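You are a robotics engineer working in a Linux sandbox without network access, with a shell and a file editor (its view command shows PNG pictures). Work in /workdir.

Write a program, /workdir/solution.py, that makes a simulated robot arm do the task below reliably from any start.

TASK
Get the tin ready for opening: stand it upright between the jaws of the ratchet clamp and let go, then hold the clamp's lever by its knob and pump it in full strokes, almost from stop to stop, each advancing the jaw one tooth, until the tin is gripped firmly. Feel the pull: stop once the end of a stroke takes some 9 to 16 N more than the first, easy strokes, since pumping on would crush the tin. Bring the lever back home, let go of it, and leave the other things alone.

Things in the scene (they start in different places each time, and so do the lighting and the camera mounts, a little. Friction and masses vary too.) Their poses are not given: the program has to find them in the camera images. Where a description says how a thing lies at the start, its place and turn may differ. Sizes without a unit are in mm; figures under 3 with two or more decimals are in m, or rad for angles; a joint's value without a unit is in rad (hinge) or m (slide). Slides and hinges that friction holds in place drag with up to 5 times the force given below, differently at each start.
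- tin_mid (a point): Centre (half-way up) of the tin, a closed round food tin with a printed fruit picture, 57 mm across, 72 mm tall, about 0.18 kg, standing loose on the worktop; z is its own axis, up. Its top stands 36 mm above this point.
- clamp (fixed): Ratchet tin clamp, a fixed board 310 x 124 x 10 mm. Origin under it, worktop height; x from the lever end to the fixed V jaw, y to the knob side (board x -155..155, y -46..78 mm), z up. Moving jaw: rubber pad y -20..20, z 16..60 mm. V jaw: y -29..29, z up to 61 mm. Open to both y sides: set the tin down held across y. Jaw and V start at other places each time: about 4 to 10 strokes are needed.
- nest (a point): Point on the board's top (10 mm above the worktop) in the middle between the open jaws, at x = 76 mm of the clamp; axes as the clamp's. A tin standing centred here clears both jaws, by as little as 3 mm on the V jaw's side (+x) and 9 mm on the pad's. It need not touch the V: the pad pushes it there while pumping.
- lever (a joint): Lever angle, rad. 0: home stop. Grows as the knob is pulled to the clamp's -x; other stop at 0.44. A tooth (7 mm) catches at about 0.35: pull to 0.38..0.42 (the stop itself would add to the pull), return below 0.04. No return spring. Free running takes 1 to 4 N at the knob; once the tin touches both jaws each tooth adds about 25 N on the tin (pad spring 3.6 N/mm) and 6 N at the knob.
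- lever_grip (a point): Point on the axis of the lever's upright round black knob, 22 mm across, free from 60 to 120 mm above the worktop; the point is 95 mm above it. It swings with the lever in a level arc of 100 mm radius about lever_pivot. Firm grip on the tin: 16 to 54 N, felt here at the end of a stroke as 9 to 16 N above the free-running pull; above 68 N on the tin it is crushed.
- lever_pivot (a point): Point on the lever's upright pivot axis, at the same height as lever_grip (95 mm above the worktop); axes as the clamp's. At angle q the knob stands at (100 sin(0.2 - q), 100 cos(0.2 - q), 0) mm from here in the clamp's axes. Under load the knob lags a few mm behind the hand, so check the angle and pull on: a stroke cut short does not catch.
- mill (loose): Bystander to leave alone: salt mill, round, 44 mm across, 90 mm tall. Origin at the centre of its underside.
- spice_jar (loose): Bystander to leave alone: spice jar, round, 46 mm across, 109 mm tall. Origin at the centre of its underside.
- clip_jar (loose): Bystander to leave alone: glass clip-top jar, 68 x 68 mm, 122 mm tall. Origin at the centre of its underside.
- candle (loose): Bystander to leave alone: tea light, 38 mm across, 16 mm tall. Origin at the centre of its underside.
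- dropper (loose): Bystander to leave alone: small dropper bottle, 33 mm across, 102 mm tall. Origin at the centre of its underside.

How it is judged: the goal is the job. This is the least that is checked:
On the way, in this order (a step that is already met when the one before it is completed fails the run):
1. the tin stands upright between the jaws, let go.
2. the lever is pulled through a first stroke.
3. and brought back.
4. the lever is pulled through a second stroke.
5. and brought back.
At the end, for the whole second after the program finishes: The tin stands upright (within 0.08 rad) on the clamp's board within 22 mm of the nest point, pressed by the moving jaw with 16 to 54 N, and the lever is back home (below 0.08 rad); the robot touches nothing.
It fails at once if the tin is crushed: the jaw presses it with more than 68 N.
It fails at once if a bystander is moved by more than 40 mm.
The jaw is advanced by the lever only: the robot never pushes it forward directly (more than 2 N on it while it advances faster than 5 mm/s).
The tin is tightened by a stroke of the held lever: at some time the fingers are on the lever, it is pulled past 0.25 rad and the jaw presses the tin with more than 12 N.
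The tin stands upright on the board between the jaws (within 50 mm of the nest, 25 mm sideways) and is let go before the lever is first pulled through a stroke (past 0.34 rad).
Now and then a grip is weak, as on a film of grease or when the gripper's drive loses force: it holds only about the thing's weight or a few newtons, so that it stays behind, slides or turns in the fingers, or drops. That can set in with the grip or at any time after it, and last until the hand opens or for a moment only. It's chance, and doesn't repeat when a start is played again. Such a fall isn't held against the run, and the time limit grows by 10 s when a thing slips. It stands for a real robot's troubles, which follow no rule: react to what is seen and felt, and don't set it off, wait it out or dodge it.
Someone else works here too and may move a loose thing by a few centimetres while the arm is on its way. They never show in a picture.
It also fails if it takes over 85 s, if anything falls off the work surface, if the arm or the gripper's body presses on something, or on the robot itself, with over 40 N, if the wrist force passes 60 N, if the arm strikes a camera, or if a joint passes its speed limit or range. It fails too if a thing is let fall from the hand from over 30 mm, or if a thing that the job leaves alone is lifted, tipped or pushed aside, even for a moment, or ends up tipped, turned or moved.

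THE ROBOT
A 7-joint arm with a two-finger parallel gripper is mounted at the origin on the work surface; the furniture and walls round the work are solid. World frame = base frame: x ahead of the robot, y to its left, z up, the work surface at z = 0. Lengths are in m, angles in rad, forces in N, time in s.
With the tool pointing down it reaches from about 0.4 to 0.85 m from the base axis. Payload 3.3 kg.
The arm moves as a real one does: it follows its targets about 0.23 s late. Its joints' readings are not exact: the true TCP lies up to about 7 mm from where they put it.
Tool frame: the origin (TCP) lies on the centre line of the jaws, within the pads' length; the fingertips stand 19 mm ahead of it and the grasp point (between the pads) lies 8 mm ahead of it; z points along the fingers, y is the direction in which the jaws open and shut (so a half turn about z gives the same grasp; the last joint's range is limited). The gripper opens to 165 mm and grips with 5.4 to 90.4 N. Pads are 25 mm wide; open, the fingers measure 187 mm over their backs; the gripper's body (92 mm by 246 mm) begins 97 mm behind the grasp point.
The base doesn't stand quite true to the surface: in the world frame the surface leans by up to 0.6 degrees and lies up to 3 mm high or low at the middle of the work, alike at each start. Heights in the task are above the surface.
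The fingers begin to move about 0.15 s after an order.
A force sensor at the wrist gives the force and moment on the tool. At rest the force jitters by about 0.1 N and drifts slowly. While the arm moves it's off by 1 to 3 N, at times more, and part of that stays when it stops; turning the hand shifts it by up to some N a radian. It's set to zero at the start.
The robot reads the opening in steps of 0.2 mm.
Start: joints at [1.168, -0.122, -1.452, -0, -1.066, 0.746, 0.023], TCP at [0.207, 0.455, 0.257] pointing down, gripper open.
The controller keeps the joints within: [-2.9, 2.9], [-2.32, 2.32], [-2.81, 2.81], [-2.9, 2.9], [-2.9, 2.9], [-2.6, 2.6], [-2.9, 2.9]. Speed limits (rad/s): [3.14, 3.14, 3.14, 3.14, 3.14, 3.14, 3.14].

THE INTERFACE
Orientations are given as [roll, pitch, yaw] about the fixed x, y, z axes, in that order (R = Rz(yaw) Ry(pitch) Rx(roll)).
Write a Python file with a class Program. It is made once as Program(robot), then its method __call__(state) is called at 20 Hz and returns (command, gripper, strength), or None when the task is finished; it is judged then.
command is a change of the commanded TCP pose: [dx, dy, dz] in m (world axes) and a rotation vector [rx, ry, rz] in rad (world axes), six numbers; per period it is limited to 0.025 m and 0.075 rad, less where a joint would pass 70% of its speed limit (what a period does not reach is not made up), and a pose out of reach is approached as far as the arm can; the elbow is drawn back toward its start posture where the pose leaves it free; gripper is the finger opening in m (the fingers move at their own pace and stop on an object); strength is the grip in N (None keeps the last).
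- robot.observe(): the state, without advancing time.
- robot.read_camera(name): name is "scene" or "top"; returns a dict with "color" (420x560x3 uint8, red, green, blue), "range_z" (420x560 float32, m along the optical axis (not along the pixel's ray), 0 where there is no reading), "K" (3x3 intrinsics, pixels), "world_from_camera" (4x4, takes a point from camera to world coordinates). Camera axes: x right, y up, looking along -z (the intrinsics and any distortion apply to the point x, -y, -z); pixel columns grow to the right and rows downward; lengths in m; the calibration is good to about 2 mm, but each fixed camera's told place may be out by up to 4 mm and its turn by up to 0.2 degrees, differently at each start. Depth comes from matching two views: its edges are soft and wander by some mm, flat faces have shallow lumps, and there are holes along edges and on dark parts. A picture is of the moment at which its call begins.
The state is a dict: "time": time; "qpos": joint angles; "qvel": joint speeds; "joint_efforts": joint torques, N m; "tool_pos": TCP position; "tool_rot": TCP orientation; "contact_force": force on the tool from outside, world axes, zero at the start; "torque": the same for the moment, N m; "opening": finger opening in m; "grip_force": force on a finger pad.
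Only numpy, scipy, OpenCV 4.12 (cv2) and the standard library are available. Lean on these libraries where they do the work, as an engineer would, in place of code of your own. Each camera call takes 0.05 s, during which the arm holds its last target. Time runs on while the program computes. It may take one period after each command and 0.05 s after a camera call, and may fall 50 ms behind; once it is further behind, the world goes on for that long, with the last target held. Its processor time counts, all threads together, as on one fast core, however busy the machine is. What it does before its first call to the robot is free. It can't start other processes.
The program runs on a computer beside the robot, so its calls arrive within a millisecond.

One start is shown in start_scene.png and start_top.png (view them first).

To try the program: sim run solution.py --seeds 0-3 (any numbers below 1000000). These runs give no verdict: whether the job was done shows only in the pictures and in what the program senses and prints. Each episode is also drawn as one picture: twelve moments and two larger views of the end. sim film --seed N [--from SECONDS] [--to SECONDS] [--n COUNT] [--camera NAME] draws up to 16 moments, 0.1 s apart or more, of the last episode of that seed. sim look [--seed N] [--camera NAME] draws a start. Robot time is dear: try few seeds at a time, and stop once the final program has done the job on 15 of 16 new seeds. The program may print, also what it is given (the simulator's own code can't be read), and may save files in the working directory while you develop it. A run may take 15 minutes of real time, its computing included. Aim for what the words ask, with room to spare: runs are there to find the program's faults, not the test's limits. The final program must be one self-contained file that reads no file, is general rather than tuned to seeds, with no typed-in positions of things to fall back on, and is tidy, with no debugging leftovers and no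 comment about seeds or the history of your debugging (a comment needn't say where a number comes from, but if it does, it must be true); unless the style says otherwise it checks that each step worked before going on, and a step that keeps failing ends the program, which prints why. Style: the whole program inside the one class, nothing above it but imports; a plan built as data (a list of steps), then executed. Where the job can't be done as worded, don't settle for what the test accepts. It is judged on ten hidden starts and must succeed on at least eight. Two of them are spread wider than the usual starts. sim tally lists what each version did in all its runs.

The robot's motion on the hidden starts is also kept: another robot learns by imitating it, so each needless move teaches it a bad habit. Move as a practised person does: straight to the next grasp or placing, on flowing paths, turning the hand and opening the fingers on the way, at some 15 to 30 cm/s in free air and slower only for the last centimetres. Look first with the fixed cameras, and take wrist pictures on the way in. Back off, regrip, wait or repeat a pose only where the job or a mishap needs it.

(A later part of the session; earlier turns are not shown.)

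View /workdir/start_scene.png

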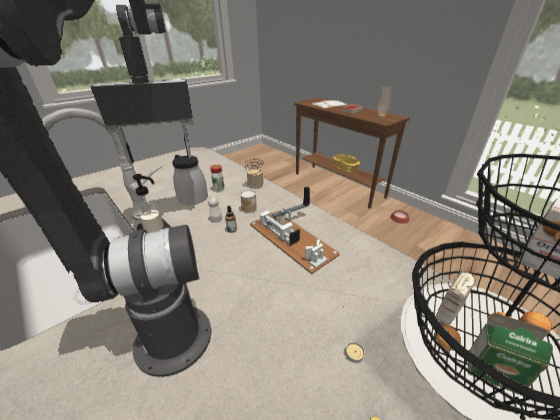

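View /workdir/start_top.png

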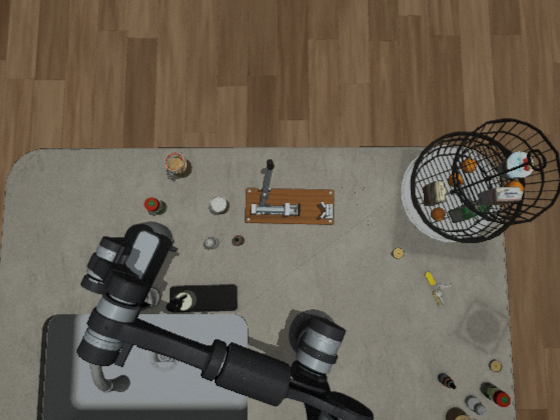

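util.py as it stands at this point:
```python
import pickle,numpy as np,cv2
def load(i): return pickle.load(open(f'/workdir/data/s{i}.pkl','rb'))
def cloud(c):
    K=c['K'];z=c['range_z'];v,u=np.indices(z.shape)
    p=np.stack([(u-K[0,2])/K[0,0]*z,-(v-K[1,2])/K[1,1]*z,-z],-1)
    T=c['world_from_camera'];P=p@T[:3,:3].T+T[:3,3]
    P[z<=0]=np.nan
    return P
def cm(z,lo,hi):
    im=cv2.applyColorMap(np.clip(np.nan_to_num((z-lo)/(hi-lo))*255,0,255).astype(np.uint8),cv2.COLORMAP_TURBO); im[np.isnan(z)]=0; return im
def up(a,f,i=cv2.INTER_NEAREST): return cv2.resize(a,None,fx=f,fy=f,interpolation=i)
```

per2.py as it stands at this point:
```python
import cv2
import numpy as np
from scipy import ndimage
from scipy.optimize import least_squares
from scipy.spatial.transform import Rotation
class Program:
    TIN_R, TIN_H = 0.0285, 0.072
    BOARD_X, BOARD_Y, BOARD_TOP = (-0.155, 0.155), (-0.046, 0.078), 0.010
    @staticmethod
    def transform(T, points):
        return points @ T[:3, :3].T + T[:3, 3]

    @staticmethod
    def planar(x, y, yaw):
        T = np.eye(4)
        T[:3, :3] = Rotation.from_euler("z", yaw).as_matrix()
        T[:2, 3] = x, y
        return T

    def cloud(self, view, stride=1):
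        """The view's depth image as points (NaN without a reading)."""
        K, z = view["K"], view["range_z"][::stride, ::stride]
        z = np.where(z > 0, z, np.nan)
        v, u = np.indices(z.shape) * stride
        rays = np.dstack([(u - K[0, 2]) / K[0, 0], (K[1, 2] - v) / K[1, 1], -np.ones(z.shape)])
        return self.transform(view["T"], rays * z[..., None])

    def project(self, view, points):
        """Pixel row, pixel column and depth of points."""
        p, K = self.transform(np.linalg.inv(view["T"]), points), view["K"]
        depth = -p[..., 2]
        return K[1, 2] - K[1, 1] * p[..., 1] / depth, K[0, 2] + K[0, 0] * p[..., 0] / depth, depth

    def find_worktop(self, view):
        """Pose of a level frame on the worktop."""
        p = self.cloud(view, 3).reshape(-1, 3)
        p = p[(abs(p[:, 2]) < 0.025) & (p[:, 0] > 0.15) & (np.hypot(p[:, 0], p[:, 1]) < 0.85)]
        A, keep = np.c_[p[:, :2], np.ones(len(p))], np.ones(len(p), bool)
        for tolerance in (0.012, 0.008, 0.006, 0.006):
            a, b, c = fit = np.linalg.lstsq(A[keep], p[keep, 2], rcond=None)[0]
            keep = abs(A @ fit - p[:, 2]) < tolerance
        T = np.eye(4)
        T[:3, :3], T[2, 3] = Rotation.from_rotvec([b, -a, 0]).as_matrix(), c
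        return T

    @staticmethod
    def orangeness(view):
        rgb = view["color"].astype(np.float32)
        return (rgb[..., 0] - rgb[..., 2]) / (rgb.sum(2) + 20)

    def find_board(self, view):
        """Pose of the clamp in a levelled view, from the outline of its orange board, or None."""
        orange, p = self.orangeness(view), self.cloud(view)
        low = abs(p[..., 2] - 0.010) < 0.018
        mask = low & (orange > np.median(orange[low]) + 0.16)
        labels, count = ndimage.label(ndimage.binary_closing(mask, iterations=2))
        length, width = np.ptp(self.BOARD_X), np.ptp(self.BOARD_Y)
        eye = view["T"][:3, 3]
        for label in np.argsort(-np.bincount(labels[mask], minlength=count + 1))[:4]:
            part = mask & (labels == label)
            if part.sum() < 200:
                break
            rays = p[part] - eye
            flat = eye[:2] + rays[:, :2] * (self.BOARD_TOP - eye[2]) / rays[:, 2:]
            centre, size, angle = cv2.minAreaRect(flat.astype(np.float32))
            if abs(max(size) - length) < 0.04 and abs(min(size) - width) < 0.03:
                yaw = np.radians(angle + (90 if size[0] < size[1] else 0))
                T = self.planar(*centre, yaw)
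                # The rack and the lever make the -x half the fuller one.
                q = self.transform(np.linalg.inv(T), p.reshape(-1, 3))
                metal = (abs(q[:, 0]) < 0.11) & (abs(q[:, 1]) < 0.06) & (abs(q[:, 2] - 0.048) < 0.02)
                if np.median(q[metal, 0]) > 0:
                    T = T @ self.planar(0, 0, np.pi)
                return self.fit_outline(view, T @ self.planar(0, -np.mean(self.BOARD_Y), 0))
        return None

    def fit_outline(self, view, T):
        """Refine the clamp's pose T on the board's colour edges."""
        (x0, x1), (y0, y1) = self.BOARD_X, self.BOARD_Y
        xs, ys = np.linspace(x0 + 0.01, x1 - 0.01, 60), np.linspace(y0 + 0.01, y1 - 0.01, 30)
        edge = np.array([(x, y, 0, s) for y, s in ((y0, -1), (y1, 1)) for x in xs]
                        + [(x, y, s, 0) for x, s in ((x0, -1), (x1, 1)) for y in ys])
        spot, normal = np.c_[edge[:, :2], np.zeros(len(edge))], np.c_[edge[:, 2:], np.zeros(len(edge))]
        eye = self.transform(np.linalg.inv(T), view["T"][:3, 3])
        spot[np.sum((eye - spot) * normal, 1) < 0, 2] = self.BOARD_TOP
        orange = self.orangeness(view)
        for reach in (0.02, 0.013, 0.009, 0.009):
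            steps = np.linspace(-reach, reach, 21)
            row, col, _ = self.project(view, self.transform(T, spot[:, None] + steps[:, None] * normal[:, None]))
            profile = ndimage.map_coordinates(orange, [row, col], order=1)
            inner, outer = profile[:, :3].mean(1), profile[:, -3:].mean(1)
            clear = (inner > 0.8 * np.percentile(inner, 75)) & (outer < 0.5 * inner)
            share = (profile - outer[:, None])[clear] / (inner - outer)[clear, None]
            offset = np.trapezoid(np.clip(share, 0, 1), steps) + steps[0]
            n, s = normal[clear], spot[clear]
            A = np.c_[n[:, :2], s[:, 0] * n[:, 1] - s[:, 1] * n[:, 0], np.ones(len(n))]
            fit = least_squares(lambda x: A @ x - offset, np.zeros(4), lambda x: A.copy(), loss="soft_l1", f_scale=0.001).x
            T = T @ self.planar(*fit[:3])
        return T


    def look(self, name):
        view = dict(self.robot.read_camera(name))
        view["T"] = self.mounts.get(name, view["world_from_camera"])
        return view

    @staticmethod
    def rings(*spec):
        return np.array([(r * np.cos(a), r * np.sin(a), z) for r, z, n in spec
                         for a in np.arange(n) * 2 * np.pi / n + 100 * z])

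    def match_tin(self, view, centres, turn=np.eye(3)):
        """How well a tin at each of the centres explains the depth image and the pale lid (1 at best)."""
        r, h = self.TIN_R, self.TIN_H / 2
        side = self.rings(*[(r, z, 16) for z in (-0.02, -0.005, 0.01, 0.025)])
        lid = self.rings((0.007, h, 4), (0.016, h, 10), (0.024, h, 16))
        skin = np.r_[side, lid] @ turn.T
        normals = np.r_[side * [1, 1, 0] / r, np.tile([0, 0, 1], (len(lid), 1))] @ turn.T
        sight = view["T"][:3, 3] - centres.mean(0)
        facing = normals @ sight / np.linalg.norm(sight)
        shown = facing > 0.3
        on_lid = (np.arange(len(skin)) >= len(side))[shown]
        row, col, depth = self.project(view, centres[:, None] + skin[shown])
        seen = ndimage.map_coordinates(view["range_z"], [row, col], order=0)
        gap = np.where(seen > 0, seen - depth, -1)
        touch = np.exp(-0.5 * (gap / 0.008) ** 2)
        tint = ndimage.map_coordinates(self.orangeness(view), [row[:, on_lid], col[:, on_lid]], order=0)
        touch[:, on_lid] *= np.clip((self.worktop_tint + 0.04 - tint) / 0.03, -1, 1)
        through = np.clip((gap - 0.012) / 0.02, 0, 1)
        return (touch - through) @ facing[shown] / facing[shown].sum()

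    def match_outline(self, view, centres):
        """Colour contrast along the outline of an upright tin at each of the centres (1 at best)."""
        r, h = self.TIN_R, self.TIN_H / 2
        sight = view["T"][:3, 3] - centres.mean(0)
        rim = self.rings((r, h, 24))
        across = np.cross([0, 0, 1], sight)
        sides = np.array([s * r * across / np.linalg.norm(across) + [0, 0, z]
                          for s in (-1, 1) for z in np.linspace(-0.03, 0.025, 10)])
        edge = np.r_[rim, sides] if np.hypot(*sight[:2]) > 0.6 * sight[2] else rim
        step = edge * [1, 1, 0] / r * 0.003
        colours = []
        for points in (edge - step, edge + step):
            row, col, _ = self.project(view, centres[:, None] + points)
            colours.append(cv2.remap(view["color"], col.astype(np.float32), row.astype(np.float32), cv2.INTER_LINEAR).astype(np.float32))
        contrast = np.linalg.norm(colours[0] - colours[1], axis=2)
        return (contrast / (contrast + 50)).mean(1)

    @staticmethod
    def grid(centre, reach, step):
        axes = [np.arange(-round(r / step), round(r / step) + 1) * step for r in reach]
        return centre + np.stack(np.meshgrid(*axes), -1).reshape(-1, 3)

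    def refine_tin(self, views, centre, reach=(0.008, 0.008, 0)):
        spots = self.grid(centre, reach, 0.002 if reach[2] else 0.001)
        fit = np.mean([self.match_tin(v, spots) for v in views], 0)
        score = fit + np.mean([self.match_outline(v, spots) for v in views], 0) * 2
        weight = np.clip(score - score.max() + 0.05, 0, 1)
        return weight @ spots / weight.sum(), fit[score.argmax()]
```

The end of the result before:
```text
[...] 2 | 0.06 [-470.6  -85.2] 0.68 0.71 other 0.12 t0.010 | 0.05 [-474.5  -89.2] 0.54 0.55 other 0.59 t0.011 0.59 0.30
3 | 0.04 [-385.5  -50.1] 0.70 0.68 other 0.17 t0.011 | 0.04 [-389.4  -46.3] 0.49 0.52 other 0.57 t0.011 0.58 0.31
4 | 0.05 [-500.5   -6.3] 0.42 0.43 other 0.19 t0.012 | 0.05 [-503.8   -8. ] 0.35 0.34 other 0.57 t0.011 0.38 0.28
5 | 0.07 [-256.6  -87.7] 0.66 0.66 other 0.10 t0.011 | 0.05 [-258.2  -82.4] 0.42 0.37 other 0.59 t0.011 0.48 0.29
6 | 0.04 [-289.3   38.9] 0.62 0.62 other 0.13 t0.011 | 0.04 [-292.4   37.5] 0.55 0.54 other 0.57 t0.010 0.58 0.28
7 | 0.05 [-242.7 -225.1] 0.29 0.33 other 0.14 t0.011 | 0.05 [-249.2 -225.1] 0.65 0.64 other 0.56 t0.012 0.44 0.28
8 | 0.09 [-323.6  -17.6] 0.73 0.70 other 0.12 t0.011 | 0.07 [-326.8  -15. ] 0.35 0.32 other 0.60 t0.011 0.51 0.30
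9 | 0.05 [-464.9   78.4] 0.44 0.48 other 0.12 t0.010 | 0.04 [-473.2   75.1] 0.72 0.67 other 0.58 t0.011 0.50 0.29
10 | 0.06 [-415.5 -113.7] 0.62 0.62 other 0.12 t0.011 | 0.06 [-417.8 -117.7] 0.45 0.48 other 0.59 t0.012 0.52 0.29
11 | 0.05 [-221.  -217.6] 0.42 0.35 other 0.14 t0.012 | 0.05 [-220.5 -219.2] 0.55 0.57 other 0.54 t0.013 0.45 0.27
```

```bash
cd /workdir; python3 - <<'E'
s=open('per2.py').read()
s=s.replace('''    BOARD_X,''','''    PIVOT = np.array([-0.086, 0.050])
    DT, ACCEL, FAST, TURN_ARM = 0.05, 0.7, 0.26, 0.2
    BOARD_X,''',1)
s=s.replace("self.rings((0.007, h, 4), (0.016, h, 10), (0.024, h, 16))","self.rings((0.006, h, 4), (0.014, h, 10), (0.021, h, 16))")
s=s.replace("(gap / 0.008)","(gap / 0.010)").replace('(self.worktop_tint + 0.04 - tint)','(view["tint"] + 0.06 - tint)')
s=s.replace('''        view["T"] = self.mounts.get(name, view["world_from_camera"])
''','''        view.update(self.mounts.get(name, {"T": view["world_from_camera"]}))
''')
s+='''
    def __init__(self, robot):
        self.robot, self.mounts = robot, {}
        self.state = robot.observe()
        self.opening, self.strength, self.speed = self.state["opening"], 30.0, 0.0
        self.runner = self.run()
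        self.tag=''

    def __call__(self, state):
        self.dt = np.clip(state["time"] - self.state["time"], self.DT, 2 * self.DT)
        self.state = state
        if next(self.runner, True):
            return None
        (p0, r0), (p1, r1) = self.sent, self.tool_pose(self.goal)
        move, turn = p1 - p0, (r1 * r0.inv()).as_rotvec()
        share = 1 / max(1, np.linalg.norm(move) / 0.025, np.linalg.norm(turn) / 0.075)
        self.sent = p0 + share * move, Rotation.from_rotvec(share * turn) * r0
        return share * np.r_[move, turn], self.opening, self.strength

    def tool_pose(self, pose):
        turn = Rotation.from_matrix(self.frame[:3, :3]) * Rotation.from_euler("xyz", [np.pi, pose[4], pose[3]])
        return self.transform(self.frame, pose[:3]) - turn.apply([0, 0, 0.008]), turn

    @property
    def hand(self):
        point = self.state["tool_pos"] + Rotation.from_euler("xyz", self.state["tool_rot"]).apply([0, 0, 0.008])
        return self.transform(np.linalg.inv(self.frame), point)

    @property
    def force(self):
        return self.state["contact_force"] @ self.frame[:3, :3]

    def travel(self, *legs, watch=None):
        scale = np.array([1, 1, 1, self.TURN_ARM, self.TURN_ARM])
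        knots = np.array([self.goal] + [leg[0] for leg in legs]) * scale
        path, limit, t = [knots[:1]], [[legs[0][1]]], np.linspace(0, 1, 21)[1:, None]
        for i, (_, speed, blend) in enumerate(legs, 1):
            start, corner = path[-1][-1], knots[i]
            after = knots[min(i + 1, len(legs))]
            enter, leave = (corner + (p - corner) * min(1, blend / (np.linalg.norm(p - corner) + 1e-9)) for p in (start, after))
            path.append(start + t * (enter - start))
            limit.append([speed] * len(t))
            if i < len(legs):
                path.append((1 - t) ** 2 * enter + 2 * t * (1 - t) * corner + t ** 2 * leave)
                limit.append([speed] * len(t))
        path, limit = np.concatenate(path), np.concatenate(limit)
        along = np.r_[0, np.cumsum(np.linalg.norm(np.diff(path, axis=0), axis=1) + 1e-9)]
        limit[-1] = 0.01
        s = 0.0
        while s < along[-1]:
            ahead = along > s
            allowed = np.sqrt(limit[ahead] ** 2 + 2 * self.ACCEL * np.maximum(along[ahead] - s - self.speed * self.dt, 0)).min()
            self.speed = min(self.speed + self.ACCEL * self.dt, allowed, limit[ahead][0] if ahead.sum() > 1 else 1)
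            s += self.speed * self.dt
            self.goal = np.array([np.interp(s, along, c) for c in path.T]) / scale
            yield
            if watch and watch():
                return True
        self.speed = 0.0
        return False

    def wait(self, seconds):
        end = self.state["time"] + seconds - 1e-3
        while self.state["time"] < end:
            yield

    def survey(self):
        views, frames, board = [self.look("top"), self.look("scene")], [], None
        for name, view in zip(("top", "scene"), views):
            worktop = self.find_worktop(view)
            view["T"] = np.linalg.inv(worktop) @ view["T"]
            board = self.find_board(view) if board is None else self.fit_outline(view, board)
            view["T"] = np.linalg.inv(board) @ view["T"]
            view["tint"] = np.median(self.orangeness(view)[::3, ::3][abs(self.cloud(view, 3)[..., 2]) < 0.008])
            self.mounts[name] = {"T": view["T"], "tint": view["tint"]}
            frames.append(worktop @ board)
        self.frame = np.mean(frames, 0)
        self.frame[:3, :3] = Rotation.from_matrix([f[:3, :3] for f in frames]).mean().as_matrix()
        turn = Rotation.from_euler("xyz", self.state["tool_rot"])
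        yaw = (Rotation.from_matrix(self.frame[:3, :3]).inv() * turn).as_euler("xyz")[2]
        self.sent, self.goal = (self.state["tool_pos"], turn), np.r_[self.hand, yaw, 0]
        return views

    def snap(self, tag, cams=("scene","top")):
        for c in cams: self.pics.append((tag, c, self.state, self.hand, self.goal.copy(), self.look(c)))

    def run(self):
        self.pics=[]
        views = self.survey()
        p = self.cloud(views[0], 2).reshape(-1, 3)
        p = p[(abs(p[:, 2] - 0.07) < 0.01) & (np.hypot(*p[:, :2].T) < 0.7)] * [1, 1, 0] + [0, 0, 0.036]
        tin, fit = self.refine_tin(views, p[self.match_tin(views[0], p).argmax()])
        print(tin, fit, self.goal)
        self.opening = 0.09; self.tag='approach'
        n=[0]
        def watch():
            n[0]+=1
            if n[0]%4==0: self.snap(self.tag,("scene",))
        yaw=0.
        yield from self.travel(([*tin[:2], 0.23, yaw, 0], self.FAST, 0.1), ([*tin[:2], 0.05, yaw, 0], 0.15, 0), watch=watch)
        yield from self.wait(0.4); self.snap('at'); self.opening=0.0; self.tag='close'
        yield from self.wait(1.0); self.snap('closed'); self.tag='carry'
        yield from self.travel(([*tin[:2], 0.2, yaw, 0], self.FAST, 0.05), ([0.072, 0, 0.2, 0, 0], self.FAST, 0.05),([0.072, 0, 0.14, 0, 0], 0.15, 0), watch=watch)
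        yield from self.wait(0.5); self.snap('hover');self.snap('hover'); self.tag='lower'
        f0=self.force
        yield from self.travel(([0.072, 0, 0.075, 0, 0], 0.06, 0),([0.072, 0, 0.045, 0, 0], 0.02, 0), watch=lambda: self.force[2]-f0[2]>4)
        self.speed=0; self.tag='touch'
        yield from self.wait(0.6); self.goal[2]=self.hand[2]
        yield from self.wait(0.3); self.snap('down'); self.opening=0.08; self.tag='open'
        yield from self.wait(0.5); self.tag='toknob'
        k=self.PIVOT+0.1*np.array([np.sin(.15),np.cos(.15)]); y=-np.pi/2
        yield from self.travel(([0.072, 0, 0.17, 0, 0], self.FAST, 0.04), ([*k, 0.17, y, 0], self.FAST, 0.03),([*k, 0.095, y, 0], 0.1, 0), watch=watch)
        yield from self.wait(0.5); self.snap('knob'); self.opening=0.04; self.tag='k1'
        yield from self.wait(0.6);self.opening=0.0;self.strength=6
        yield from self.wait(1.2); self.snap('knob2');self.tag='k2'
        print(self.force,self.state['opening'])
'''
open('x1.py','w').write(s)
E
cat > harness.txt <<'E'

import pickle as _pk, os as _os
_Base=Program
class Program(_Base):
    def __init__(s,r):
        s._log=[];s._n=0
        super().__init__(r)
    def __call__(s,st):
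        try: out=super().__call__(st)
        except Exception:
            import traceback;traceback.print_exc();out=None
        s._log.append(dict(st,hand=s.hand,force=s.force,goal=s.goal.copy(),tag=getattr(s,'tag',''),op=s.opening))
        if out is None:
            name='/workdir/logs/%d_%d.pkl'%tuple(np.round(s.frame[:2,3]*1e3))
            _pk.dump(dict(log=s._log,pics=getattr(s,'pics',[]),frame=s.frame),open(name,'wb'));print(name)
        return out
E
mkdir -p logs; cat x1.py harness.txt > dev.py; time sim run dev.py --seeds 5-6
```

```text
seed 5: stopped at 16.10 s: the program stopped with an error, or used up its computing time (16.1 s, 0.05 s of it while the program computed)
  peaks (forces smoothed over 0.04 s; joint_speed as a share of its limit): {'wrist_N': 22.41, 'joint_speed': 0.42}
  printed:
    Traceback (most recent call last):
      File "/workdir/dev.py", line 292, in __call__
        _pk.dump(dict(log=s._log,pics=getattr(s,'pics',[]),frame=s.frame),open(name,'wb'));print(name)
        ~~~~~~~~^^^^^^^^^^^^^^^^^^^^^^^^^^^^^^^^^^^^^^^^^^^^^^^^^^^^^^^^^^^^^^^^^^^^^^^^^^
    OSError: [Errno 27] File too large
    [-0.25578675 -0.08447676  0.036     ] 0.6234805253941137 [-0.29799551 -0.4202828   0.25328989 -0.06720297  0.        ]
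    [0.39134619 2.35163459 1.49117385] 0.021762
seed 6: stopped at 16.16 s: the program stopped with an error, or used up its computing time (16.16 s, 0.06 s of it while the program computed)
  peaks (forces smoothed over 0.04 s; joint_speed as a share of its limit): {'wrist_N': 22.78, 'joint_speed': 0.47}
  printed:
    Traceback (most recent call last):
      File "/workdir/dev.py", line 292, in __call__
        _pk.dump(dict(log=s._log,pics=getattr(s,'pics',[]),frame=s.frame),open(name,'wb'));print(name)
        ~~~~~~~~^^^^^^^^^^^^^^^^^^^^^^^^^^^^^^^^^^^^^^^^^^^^^^^^^^^^^^^^^^^^^^^^^^^^^^^^^^
    OSError: [Errno 27] File too large
    [-0.29232847  0.03788688  0.036     ] 0.6464531049313591 [-0.54733264 -0.13566816  0.24679401 -0.65056703  0.        ]
    [0.9968636  0.71114574 2.85594278] 0.021575999999999998
seed 5 drawn, picture: /workdir/pics/film_14_5.png
seed 6 drawn, picture: /workdir/pics/film_14_6.png
2 run

real	1m28.907s
user	0m0.053s
sys	0m0.005s
```

View /workdir/pics/film_14_5.png

```bash
cd /workdir; ls -la logs; df -h . | tail -1
```

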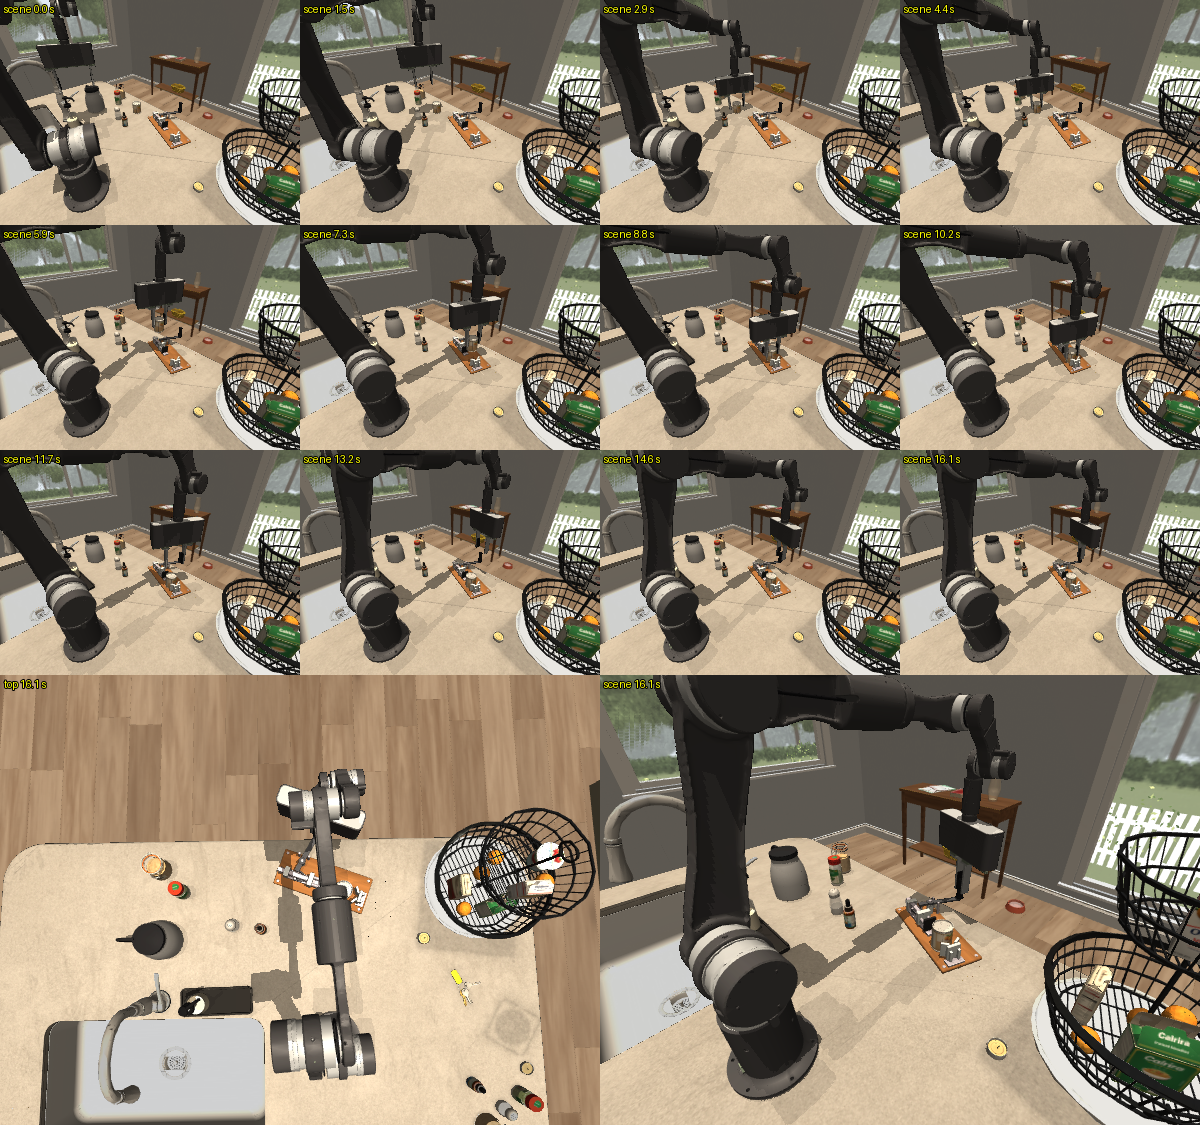

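```text
total 131080
drwxr-xr-x 2 agent agent     4096 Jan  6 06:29 .
drwxr-xr-x 5 agent agent     4096 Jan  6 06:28 ..
-rw-r--r-- 1 agent agent 67108864 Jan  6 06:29 461_-46.pkl
-rw-r--r-- 1 agent agent 67108864 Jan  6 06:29 495_30.pkl
/dev/vda        252G  2.3G   79G   3% /
```

```bash
cd /workdir; cat >> util.py <<'E'
def plot(series,size=(1500,260),xl=None):
    """series: list of panels; panel=(title,[(x,y),..])"""
    out=[];cols=[(0,0,220),(0,150,0),(220,0,0),(0,0,0),(0,160,220),(200,0,200),(160,160,0),(120,120,120),(0,80,140),(140,60,60),(255,150,150),(100,255,100)]
    for title,cs in series:
        im=np.full((size[1],size[0],3),255,np.uint8)
        X=np.concatenate([c[0] for c in cs]);Y=np.concatenate([c[1] for c in cs])
        x0,x1,y0,y1=X.min(),X.max()+1e-9,Y.min(),Y.max()+1e-9
        fx=lambda x:(50+(x-x0)/(x1-x0)*(size[0]-60));fy=lambda y:size[1]-20-(y-y0)/(y1-y0)*(size[1]-35)
        def ticks(a,b,n):
            s=10**np.floor(np.log10((b-a)/n));s*=[k for k in(1,2,5,10) if (b-a)/(s*k)<=n][0];return np.arange(np.ceil(a/s)*s,b,s)
        for x in ticks(x0,x1,size[0]//50): cv2.line(im,(int(fx(x)),0),(int(fx(x)),size[1]-15),(225,)*3);cv2.putText(im,'%g'%round(x,4),(int(fx(x))-8,size[1]-4),0,.35,0)
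        for y in ticks(y0,y1,size[1]//22): cv2.line(im,(45,int(fy(y))),(size[0],int(fy(y))),(225,)*3);cv2.putText(im,'%g'%round(y,4),(2,int(fy(y))+4),0,.35,0)
        for k,(x,y) in enumerate(cs): cv2.polylines(im,[np.c_[fx(np.array(x)),fy(np.array(y))].astype(np.int32)],False,cols[k%12],1,cv2.LINE_AA)
        cv2.putText(im,title,(60,12),0,.45,0);out.append(im)
    return np.vstack(out)
def col(L,k): return np.array([l[k] for l in L])
E
cat > rec.py <<'E'
from util import *
import glob
for f in glob.glob('logs/4*.pkl'):
    u=pickle._Unpickler(open(f,'rb'))
    try:u.load()
    except Exception as e:pass
    ms=u.metastack;L=ms[1][1];pics=[x for x in ms[2] if isinstance(x,tuple)]
    print(len(L),len(pics),[p[0] for p in pics])
    pickle.dump(dict(log=L,pics=pics),open(f.replace('logs/','logs/r'),'wb'))
t=col(L,'time');h=col(L,'hand')*1e3;g=col(L,'goal')*1e3;F=col(L,'force')
for l in L:
    if l['tag'] in('lower','touch','k1','close') and l['hand'][2]<.06 or l['tag']=='k1':print(f"{l['time']:.2f} {l['tag']}",np.round(l['goal'][:3]*1e3,1),np.round(l['hand']*1e3,1),l['force'].round(1),round(l['opening'],4),round(l['grip_force'],1))
cv2.imwrite('t.png',plot([('err',[(t,(h-g[:,:3])[:,i].clip(-8,8)) for i in range(3)]),('z',[(t,h[:,2]),(t,g[:,2])]),('F',[(t,F[:,i].clip(-8,8)) for i in range(3)]),('op',[(t,col(L,'opening')*1e3),(t,col(L,'grip_force'))])]))
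E
python3 rec.py
```

View /workdir/t.png

```text
275 40 ['approach', 'approach', 'approach', 'approach', 'approach', 'approach', 'approach', 'approach', 'approach', 'approach', 'at', 'at', 'closed', 'closed', 'carry', 'carry', 'carry', 'carry', 'carry', 'carry', 'carry', 'carry', 'carry', 'carry', 'hover', 'hover', 'hover', 'hover', 'down', 'down', 'toknob', 'toknob', 'toknob', 'toknob', 'toknob', 'toknob', 'toknob', 'toknob', 'toknob', 'toknob']
276 40 ['approach', 'approach', 'approach', 'approach', 'approach', 'approach', 'approach', 'approach', 'approach', 'approach', 'at', 'at', 'closed', 'closed', 'carry', 'carry', 'carry', 'carry', 'carry', 'carry', 'carry', 'carry', 'carry', 'carry', 'hover', 'hover', 'hover', 'hover', 'down', 'down', 'toknob', 'toknob', 'toknob', 'toknob', 'toknob', 'toknob', 'toknob', 'toknob', 'toknob', 'toknob']
3.11 close [-292.3   37.9   50. ] [-292.6   39.    53. ] [-0.2 -0.8  0.2] 0.09 0.0
3.26 close [-292.3   37.9   50. ] [-292.6   39.    52.8] [-0.2 -0.8  0.1] 0.09 0.0
3.31 close [-292.3   37.9   50. ] [-292.6   39.    52.7] [-0.3 -0.7  0. ] 0.09 0.0
3.36 close [-292.3   37.9   50. ] [-292.6   39.    52.7] [-0.1 -0.9  0.2] 0.09 0.0
3.41 close [-292.3   37.9   50. ] [-292.6   39.    52.7] [-0.5 -1.   0.1] 0.0843 0.0
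3.46 close [-292.3   37.9   50. ] [-292.6   39.    52.7] [-0.1 -0.8  0.1] 0.0737 0.0
3.51 close [-292.3   37.9   50. ] [-292.6   39.    52.7] [-0.3 -0.8  0.1] 0.0612 0.0
3.56 close [-292.3   37.9   50. ] [-292.6   39.1   52.7] [ 0.  -0.8 -0.1] 0.0569 30.0
3.61 close [-292.3   37.9   50. ] [-292.6   39.    52.7] [ 0.  -0.9 -0. ] 0.0569 30.0
3.66 close [-292.3   37.9   50. ] [-292.6   39.    52.7] [ 0.  -0.9  0.2] 0.0569 30.0
3.71 close [-292.3   37.9   50. ] [-292.6   39.    52.7] [-0.1 -0.9  0.5] 0.0569 30.0
3.76 close [-292.3   37.9   50. ] [-292.6   39.    52.6] [-0.2 -0.8  0.7] 0.0569 30.0
3.81 close [-292.3   37.9   50. ] [-292.6   39.    52.7] [ 0.  -1.   0.9] 0.0569 30.0
3.86 close [-292.3   37.9   50. ] [-292.6   39.1   52.7] [-0.1 -0.9  0.8] 0.0569 30.0
3.91 close [-292.3   37.9   50. ] [-292.6   39.    52.6] [-0.  -0.9  1. ] 0.0569 30.0
3.96 close [-292.3   37.9   50. ] [-292.6   39.    52.6] [-0.  -0.7  1.1] 0.0569 30.0
4.01 close [-292.3   37.9   50. ] [-292.6   39.1   52.7] [-0.2 -0.9  1.1] 0.0569 30.0
4.06 close [-292.3   37.9   50. ] [-292.6   39.    52.6] [-0.2 -0.9  1.5] 0.0569 30.0
14.26 k1 [-71.1 148.9  95. ] [-71.1 150.   97.9] [1.  0.4 0.3] 0.08 0.0
14.41 k1 [-71.1 148.9  95. ] [-71.1 150.1  97.8] [0.8 0.3 0. ] 0.08 0.0
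14.46 k1 [-71.1 148.9  95. ] [-71.1 150.1  97.7] [0.7 0.5 0. ] 0.08 0.0
14.51 k1 [-71.1 148.9  95. ] [-71.1 150.1  97.7] [0.8 0.5 0.2] 0.08 0.0
14.56 k1 [-71.1 148.9  95. ] [-71.1 150.1  97.7] [0.9 0.5 0.3] 0.0742 0.0
14.61 k1 [-71.1 148.9  95. ] [-71.1 150.1  97.7] [1.  0.5 0.1] 0.0636 0.0
14.66 k1 [-71.1 148.9  95. ] [-71.1 150.1  97.7] [1.  0.3 0.1] 0.0513 0.0
14.71 k1 [-71.1 148.9  95. ] [-71.1 150.1  97.7] [1.  0.6 0.2] 0.0439 0.0
14.76 k1 [-71.1 148.9  95. ] [-71.1 150.1  97.6] [0.9 0.5 0.2] 0.0413 0.0
14.81 k1 [-71.1 148.9  95. ] [-71.1 150.2  97.6] [1.  0.5 0.2] 0.0405 0.0
14.86 k1 [-71.1 148.9  95. ] [-71.1 150.2  97.6] [1.  0.5 0.2] 0.0402 0.0
14.91 k1 [-71.1 148.9  95. ] [-71.1 150.2  97.6] [0.8 0.4 0.1] 0.04 0.0
14.96 k1 [-71.1 148.9  95. ] [-71.1 150.2  97.6] [0.9 0.3 0.2] 0.04 0.0
15.01 k1 [-71.1 148.9  95. ] [-71.1 150.2  97.6] [0.9 0.5 0.1] 0.04 0.0
15.06 k1 [-71.1 148.9  95. ] [-71.2 150.2  97.6] [-0.8  0.6  0.4] 0.0342 0.7
15.11 k1 [-71.1 148.9  95. ] [-71.3 150.   97.6] [-1.1  0.7  0.4] 0.0236 0.2
15.16 k1 [-71.1 148.9  95. ] [-71.3 149.9  97.5] [0.6 0.8 0.6] 0.0216 6.0
15.21 k1 [-71.1 148.9  95. ] [-71.3 149.9  97.5] [1.  0.6 0.6] 0.0216 6.0
15.26 k1 [-71.1 148.9  95. ] [-71.3 149.9  97.5] [1.  0.7 0.8] 0.0216 6.0
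15.31 k1 [-71.1 148.9  95. ] [-71.3 149.9  97.5] [1.1 0.6 1.1] 0.0216 6.0
15.36 k1 [-71.1 148.9  95. ] [-71.3 149.9  97.5] [0.8 0.6 1.2] 0.0216 6.0
15.41 k1 [-71.1 148.9  95. ] [-71.3 149.9  97.5] [0.8 0.7 1.6] 0.0216 6.0
15.46 k1 [-71.1 148.9  95. ] [-71.3 149.9  97.5] [0.9 0.4 1.7] 0.0216 6.0
15.51 k1 [-71.1 148.9  95. ] [-71.3 149.9  97.5] [0.9 0.7 1.6] 0.0216 6.0
15.56 k1 [-71.1 148.9  95. ] [-71.3 149.9  97.5] [0.9 0.5 2. ] 0.0216 6.0
15.61 k1 [-71.1 148.9  95. ] [-71.3 149.9  97.5] [0.8 0.5 2. ] 0.0216 6.0
15.66 k1 [-71.1 148.9  95. ] [-71.3 149.9  97.5] [0.8 0.7 2.1] 0.0216 6.0
15.71 k1 [-71.1 148.9  95. ] [-71.3 149.9  97.5] [0.8 0.5 2.3] 0.0216 6.0
15.76 k1 [-71.1 148.9  95. ] [-71.3 149.9  97.5] [0.9 0.5 2.2] 0.0216 6.0
15.81 k1 [-71.1 148.9  95. ] [-71.3 149.9  97.5] [0.9 0.5 2.5] 0.0216 6.0
15.86 k1 [-71.1 148.9  95. ] [-71.3 149.9  97.5] [0.8 0.6 2.5] 0.0216 6.0
15.91 k1 [-71.1 148.9  95. ] [-71.3 149.9  97.5] [0.8 0.8 2.6] 0.0216 6.0
15.96 k1 [-71.1 148.9  95. ] [-71.3 149.9  97.5] [1.  0.6 2.6] 0.0216 6.0
16.01 k1 [-71.1 148.9  95. ] [-71.3 149.9  97.5] [1.  0.6 2.8] 0.0216 6.0
```

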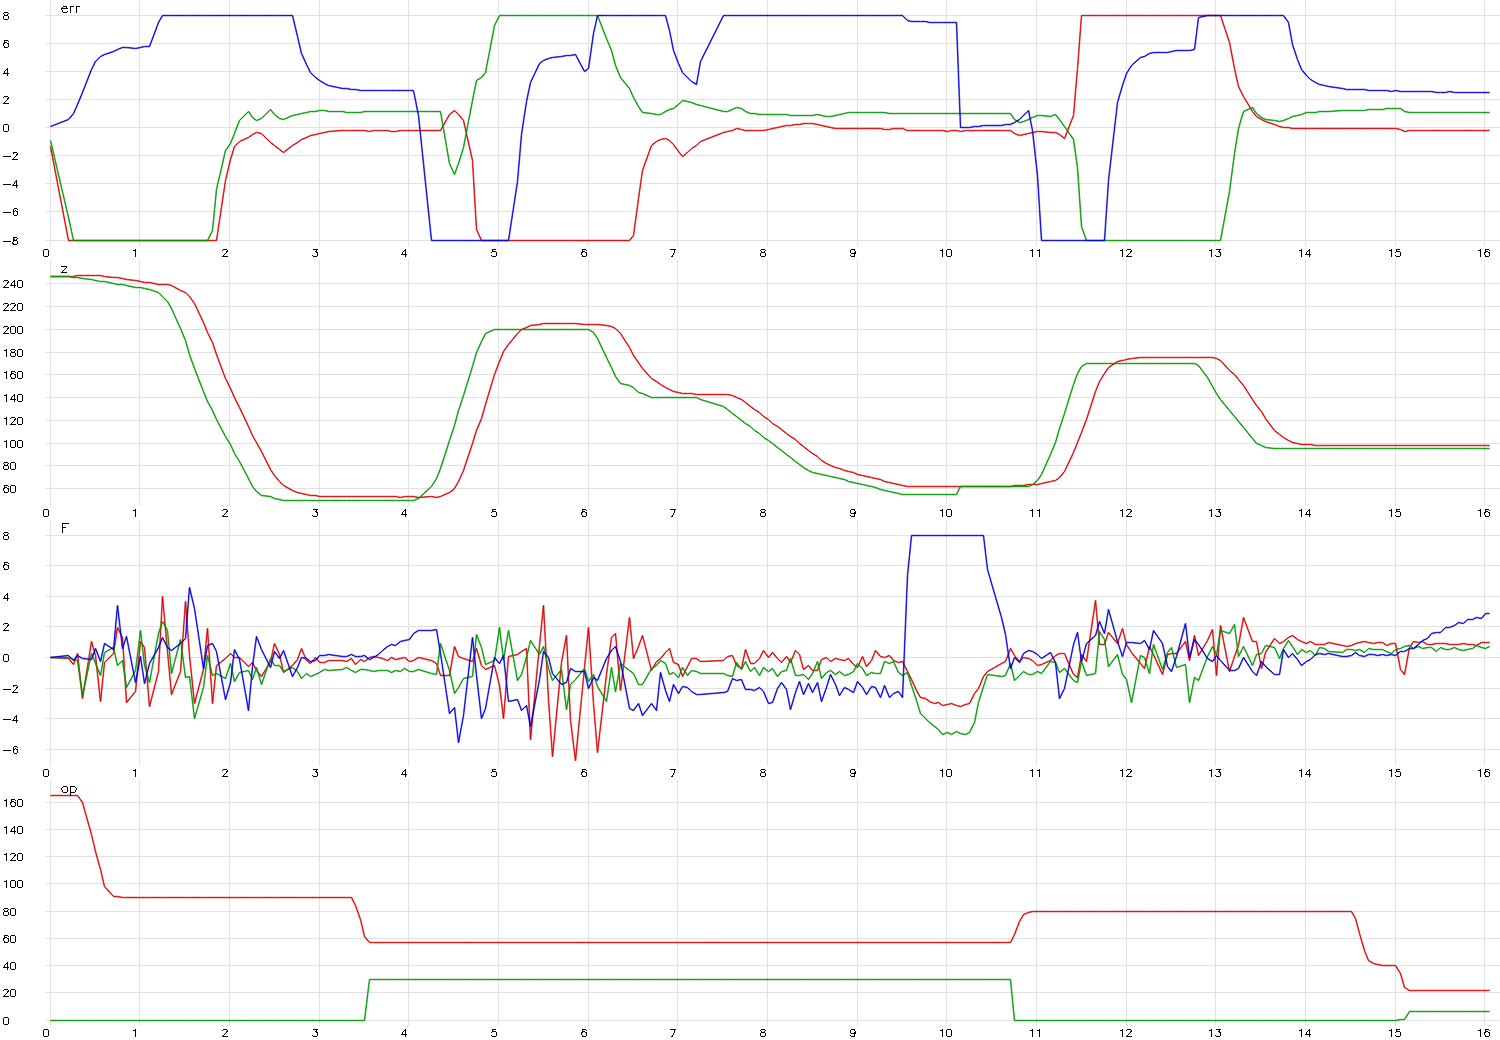

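```bash
cd /workdir; rm logs/4*.pkl; cat > v7.py <<'E'
from util import *
from x1 import Program
import glob
p=Program.__new__(Program);rows=[]
for f in sorted(glob.glob('logs/r*.pkl')):
    D=pickle.load(open(f,'rb'));P=D['pics']
    for k in (5,7,8,10,21,23,24,28,38,39):
        tag,cam,st,hand,goal,v=P[k]
        c=hand.copy()
        if tag=='approach':c=P[10][3]
        a,b,_=p.project(v,c);a=int(a);b=int(b);sl=np.s_[a-35:a+30,b-30:b+30]
        im=up(v['color'][sl][...,::-1],3);a2,b2,_=p.project(v,hand);cv2.circle(im,(int((b2-b+30.5)*3),int((a2-a+35.5)*3)),2,(0,0,255))
        cv2.putText(im,f'{tag} {hand[2]:.3f}',(2,10),0,.4,(0,255,255))
        rows.append(np.hstack([im,up(cm(np.where(v['range_z'][sl]>0,v['range_z'][sl]-p.project(v,c)[2],np.nan),-.1,.1),3)]))
    for tag,cam,st,hand,goal,v in P:
        if cam=='scene' and tag in('carry','hover','down','closed'):
            g=p.grid(hand-[0,0,.016],(.015,.015,.009),.003);c=g[p.match_tin(v,g).argmax()]
            c,fit=p.refine_tin([v],c,(.008,.008,.006));print(tag,(hand*1e3).round(),((c-hand)*1e3).round(1),round(fit,2))
        if cam=='scene' and tag in('approach','at','toknob'):
            c,fit=p.refine_tin([v],P[10][4][:3]*[1,1,0]+[0,0,.036] if tag!='toknob' else np.array([.072,0,.046]));print(tag,(hand*1e3).round(),((c)*1e3).round(1),round(fit,2))
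cv2.imwrite('t.png',np.vstack([np.hstack(rows[i:i+5]) for i in range(0,20,5)]))
E
python3 v7.py
```

View /workdir/t.png

```text
approach [-546. -135.  247.] [-291.8   35.4   36. ] 0.64
approach [-523. -117.  247.] [-291.5   35.6   36. ] 0.61
approach [-478.  -86.  244.] [-291.8   35.3   36. ] 0.68
approach [-430.  -53.  241.] [-291.6   35.4   36. ] 0.71
approach [-380.  -21.  238.] [-291.4   35.3   36. ] 0.63
approach [-333.   13.  223.] [-292.1   34.1   36. ] 0.66
approach [-302.   33.  178.] [-291.7   34.9   36. ] 0.68
approach [-293.   38.  132.] [-291.3   34.    36. ] 0.59
approach [-293.   39.   92.] [-290.8   35.9   36. ] 0.68
approach [-294.   38.   63.] [-289.4   36.9   36. ] 0.55
at [-293.   39.   53.] [-289.9   35.    36. ] 0.68
closed [-293.   39.   53.] [  0.2  -5.  -18.7] 0.67
carry [-293.   39.   53.] [ -1.2  -4.4 -21.2] 0.68
carry [-292.   36.   75.] [ -0.5  -3.8 -20.2] 0.63
carry [-292.   39.  134.] [ -2.5  -1.5 -19.3] 0.61
carry [-270.   38.  187.] [ -0.5  -2.6 -20.7] 0.62
carry [-212.   33.  203.] [ -0.1  -5.1 -17.4] 0.6
carry [-148.   25.  205.] [ -1.8  -1.7 -20.1] 0.58
carry [-84.  19. 205.] [ -2.1  -3.2 -20. ] 0.51
carry [-20.  10. 204.] [ -1.6  -5.6 -16.7] 0.48
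carry [ 42.   4. 196.] [ -1.6  -4.6 -16.8] 0.47
carry [ 69.   1. 166.] [ -3.   -5.6 -16.8] 0.43
hover [ 71.   2. 143.] [ -2.9  -5.6 -18.3] 0.4
hover [ 71.   2. 143.] [ -2.7  -4.8 -18.6] 0.42
down [72.  1. 62.] [ -2.4  -6.5 -16.7] 0.43
toknob [72.  1. 64.] [70.  -6.2 46. ] 0.4
toknob [71.  0. 75.] [68.8 -5.  46. ] 0.43
toknob [ 71.   2. 121.] [68.8 -4.5 46. ] 0.53
toknob [ 64.  13. 166.] [67.7 -3.3 46. ] 0.85
toknob [ 39.  34. 174.] [68.1 -2.6 46. ] 0.84
toknob [ 14.  61. 175.] [68.4 -4.  46. ] 0.74
toknob [-10.  87. 175.] [68.1 -2.8 46. ] 0.82
toknob [-35. 112. 176.] [67.7 -2.3 46. ] 0.81
toknob [-59. 138. 172.] [68.5 -3.3 46. ] 0.77
toknob [-69. 150. 151.] [69.2 -5.  46. ] 0.71
approach [-298. -419.  254.] [-257.9  -82.6   36. ] 0.69
approach [-295. -386.  253.] [-257.   -82.9   36. ] 0.74
approach [-287. -328.  250.] [-257.4  -83.    36. ] 0.68
approach [-277. -265.  244.] [-258.7  -82.6   36. ] 0.51
approach [-270. -201.  239.] [-256.8  -82.9   36. ] 0.64
approach [-262. -139.  225.] [-257.1  -83.3   36. ] 0.74
approach [-259.  -95.  183.] [-257.4  -83.2   36. ] 0.61
approach [-257.  -85.  134.] [-255.7  -84.3   36. ] 0.46
approach [-257.  -85.   95.] [-258.1  -82.8   36. ] 0.48
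approach [-257.  -85.   64.] [-256.3  -83.6   36. ] 0.58
at [-257.  -84.   53.] [-256.7  -83.9   36. ] 0.63
closed [-256.  -84.   53.] [ -2.5   2.3 -20.9] 0.74
carry [-256.  -84.   53.] [ -3.9   3.2 -20.2] 0.79
carry [-254.  -86.   75.] [ -3.2   3.  -20.3] 0.78
carry [-257.  -83.  135.] [  2.2   1.3 -22. ] 0.71
carry [-236.  -76.  188.] [  0.8   2.4 -18.3] 0.75
carry [-179.  -61.  204.] [ -2.1   2.9 -18.4] 0.73
carry [-117.  -45.  206.] [ -3.    1.8 -18.9] 0.64
carry [-53. -30. 206.] [ -1.2   0.  -18.2] 0.79
carry [  9. -14. 205.] [ -2.5   0.7 -17.2] 0.75
carry [ 60.  -1. 183.] [ -0.8   0.2 -17.8] 0.83
carry [ 71.   0. 155.] [ -0.3   0.3 -17.2] 0.8
hover [ 70.   1. 143.] [ -0.6   0.8 -16.9] 0.75
hover [ 70.   1. 143.] [  0.9  -0.1 -17.2] 0.81
down [71.  1. 62.] [  0.1   0.3 -17.8] 0.74
toknob [71.  1. 64.] [71.3 -0.6 46. ] 0.83
toknob [71. -0. 81.] [70.9 -0.5 46. ] 0.82
toknob [ 70.   3. 132.] [70.8 -0.1 46. ] 0.82
toknob [ 58.  18. 170.] [71.8 -1.8 46. ] 0.82
toknob [ 34.  40. 175.] [71.6 -2.  46. ] 0.76
toknob [ 10.  66. 176.] [71.3 -1.4 46. ] 0.81
toknob [-15.  91. 176.] [69.7 -0.4 46. ] 0.79
toknob [-40. 117. 176.] [71.  -0.7 46. ] 0.78
toknob [-63. 142. 169.] [70.7 -0.7 46. ] 0.82
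toknob [-71. 151. 146.] [71.  -0.8 46. ] 0.81
```

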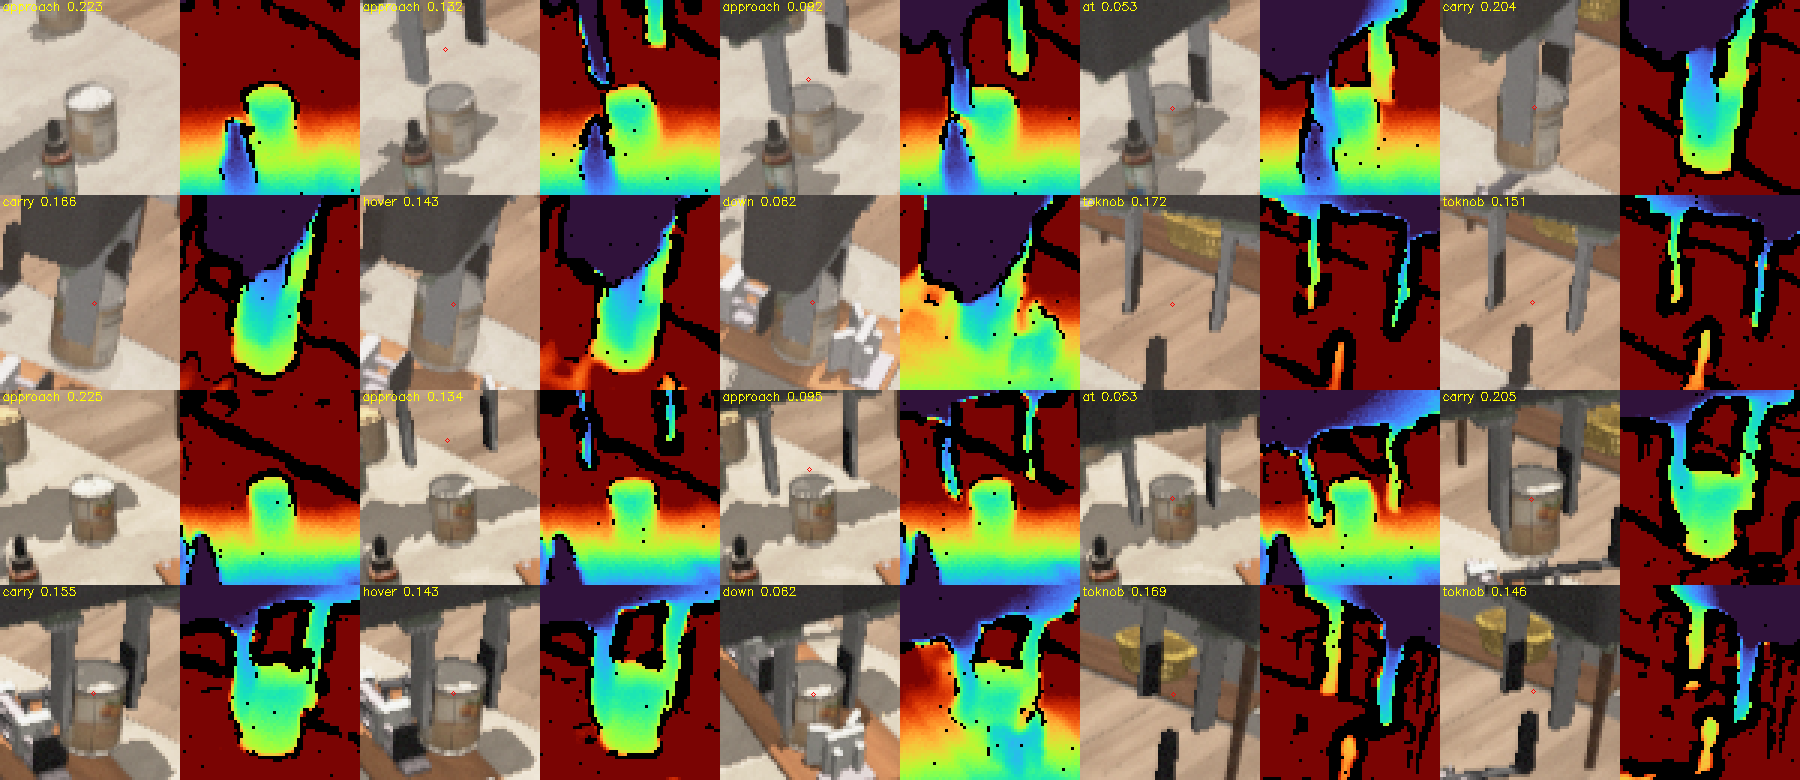

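```bash
cd /workdir; python3 - <<'E'
s=open('x1.py').read()
s=s.replace("if n[0]%4==0: self.snap(self.tag,(\"scene\",))","pass").replace("self.snap('at'); ","").replace("self.snap('closed'); ","").replace("self.snap('hover');self.snap('hover');","").replace("self.snap('down');","").replace(" - s - self.speed * self.dt, 0)"," - s - self.speed * self.dt / 2, 0)")
s=s.replace("y=-np.pi/2","y=-np.pi/2-.15")
s+='''        self.strength=45
        yield from self.wait(.3)
        piv=self.goal[:2]-0.1*np.array([np.sin(.15),np.cos(.15)]); self.piv=piv
        q=0.05
        def pull():
            a=.2-q; return self.force[:2]@[np.cos(a),-np.sin(a)]
        f0=pull()
        def go(to,rate,lim):
            nonlocal q
            sg=np.sign(to-q)
            while (to-q)*sg>1e-6 and (pull()-f0)*sg<lim:
                q+=sg*min(rate*self.dt,abs(to-q))
                self.goal=np.r_[piv+0.1*np.array([np.sin(.2-q),np.cos(.2-q)]),.095,-np.pi/2-.2+q,0]
                yield
        self.tag='home';yield from go(-.1,.08,6);yield from self.wait(.5);self.snap('home')
        qh=q; print('home',q,pull()-f0)
        self.tag='s0';yield from go(qh+.4,.3,20);yield from go(qh+.7,.08,7);yield from self.wait(.5);self.snap('far')
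        qf=q; print('far',q,pull()-f0)
        mid=(qh+qf)/2
        for i in range(1,12):
            self.tag='r%d'%i;yield from go(mid-.215,.5,20);yield from self.wait(.5)
            self.tag='s%d'%i;yield from go(mid+.2,.4,25);yield from self.wait(.6)
            print(i,pull()-f0)
            self.snap('end%d'%i,('scene',))
            if pull()-f0>11:break
        self.tag='rr';yield from go(mid-.215,.5,20);yield from self.wait(.5)
        self.opening=.06;yield from self.wait(.5)
        yield from self.travel((self.goal+[0,0,.08,0,0],.2,0));yield from self.wait(.5);self.snap('final')
'''
open('x1.py','w').write(s)
E
cat x1.py harness.txt > dev.py; time sim run dev.py --seeds 4-6
```

```text
seed 4: ran (41.15 s)
  peaks (forces smoothed over 0.04 s; joint_speed as a share of its limit): {'wrist_N': 21.35, 'joint_speed': 0.43}
  printed:
    [-0.50058504 -0.0102333   0.036     ] 0.6608801521234011 [-0.5348278  -0.24845167  0.24574451 -0.35188321  0.        ]
    [-1.56713495  4.13351209  1.24255601] 0.021948
    home -0.014000000000000751 -7.89334732562947
    far 0.5540000000000007 9.763629939281179
    1 7.526882432117487
    2 7.542683343196138
    3 7.802955283919664
    4 10.20982211640482
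    5 12.528325531477133
    /workdir/logs/414_-95.pkl
seed 5: ran (56.1 s)
  peaks (forces smoothed over 0.04 s; joint_speed as a share of its limit): {'wrist_N': 21.27, 'joint_speed': 0.39}
  printed:
    [-0.25578675 -0.08447676  0.036     ] 0.6234805253941137 [-0.29799551 -0.4202828   0.25328989 -0.06720297  0.        ]
    [0.36702972 1.89674304 2.379524  ] 0.021948
    home -0.03800000000000092 -8.546201638263428
    far 0.5420000000000008 8.648992813446537
    1 4.12980633468533
    2 4.481133084975159
    3 4.129992523088771
    4 4.536440019362173
    5 4.498335146882367
    6 4.161960630167118
    7 5.940145764422708
    8 8.530678797040897
    9 10.197725326312277
    10 16.846812896889602
    /workdir/logs/495_30.pkl
seed 6: ran (59.7 s)
  peaks (forces smoothed over 0.04 s; joint_speed as a share of its limit): {'wrist_N': 11.95, 'joint_speed': 0.43}
  printed:
    [-0.29232847  0.03788688  0.036     ] 0.6464531049313591 [-0.54733264 -0.13566816  0.24679401 -0.65056703  0.        ]
    [1.48924203 4.80902426 1.07832033] 0.021762
    home -0.014000000000000757 -8.09734002632213
    far 0.5860000000000007 9.780321949202863
    1 4.983067490500242
    2 5.048804686077067
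    3 4.786148314098263
    4 5.507258468160437
    5 5.273312795068866
    6 4.942053892528066
    7 5.871053570839995
    8 5.887847263423596
    9 5.7493616957635
    10 5.868956165719244
    11 5.84957176969926
    /workdir/logs/461_-46.pkl
seed 4 drawn, picture: /workdir/pics/film_17_4.png
seed 5 drawn, picture: /workdir/pics/film_17_5.png
seed 6 drawn, picture: /workdir/pics/film_17_6.png
3 run

real	2m53.782s
user	0m0.051s
sys	0m0.005s
```

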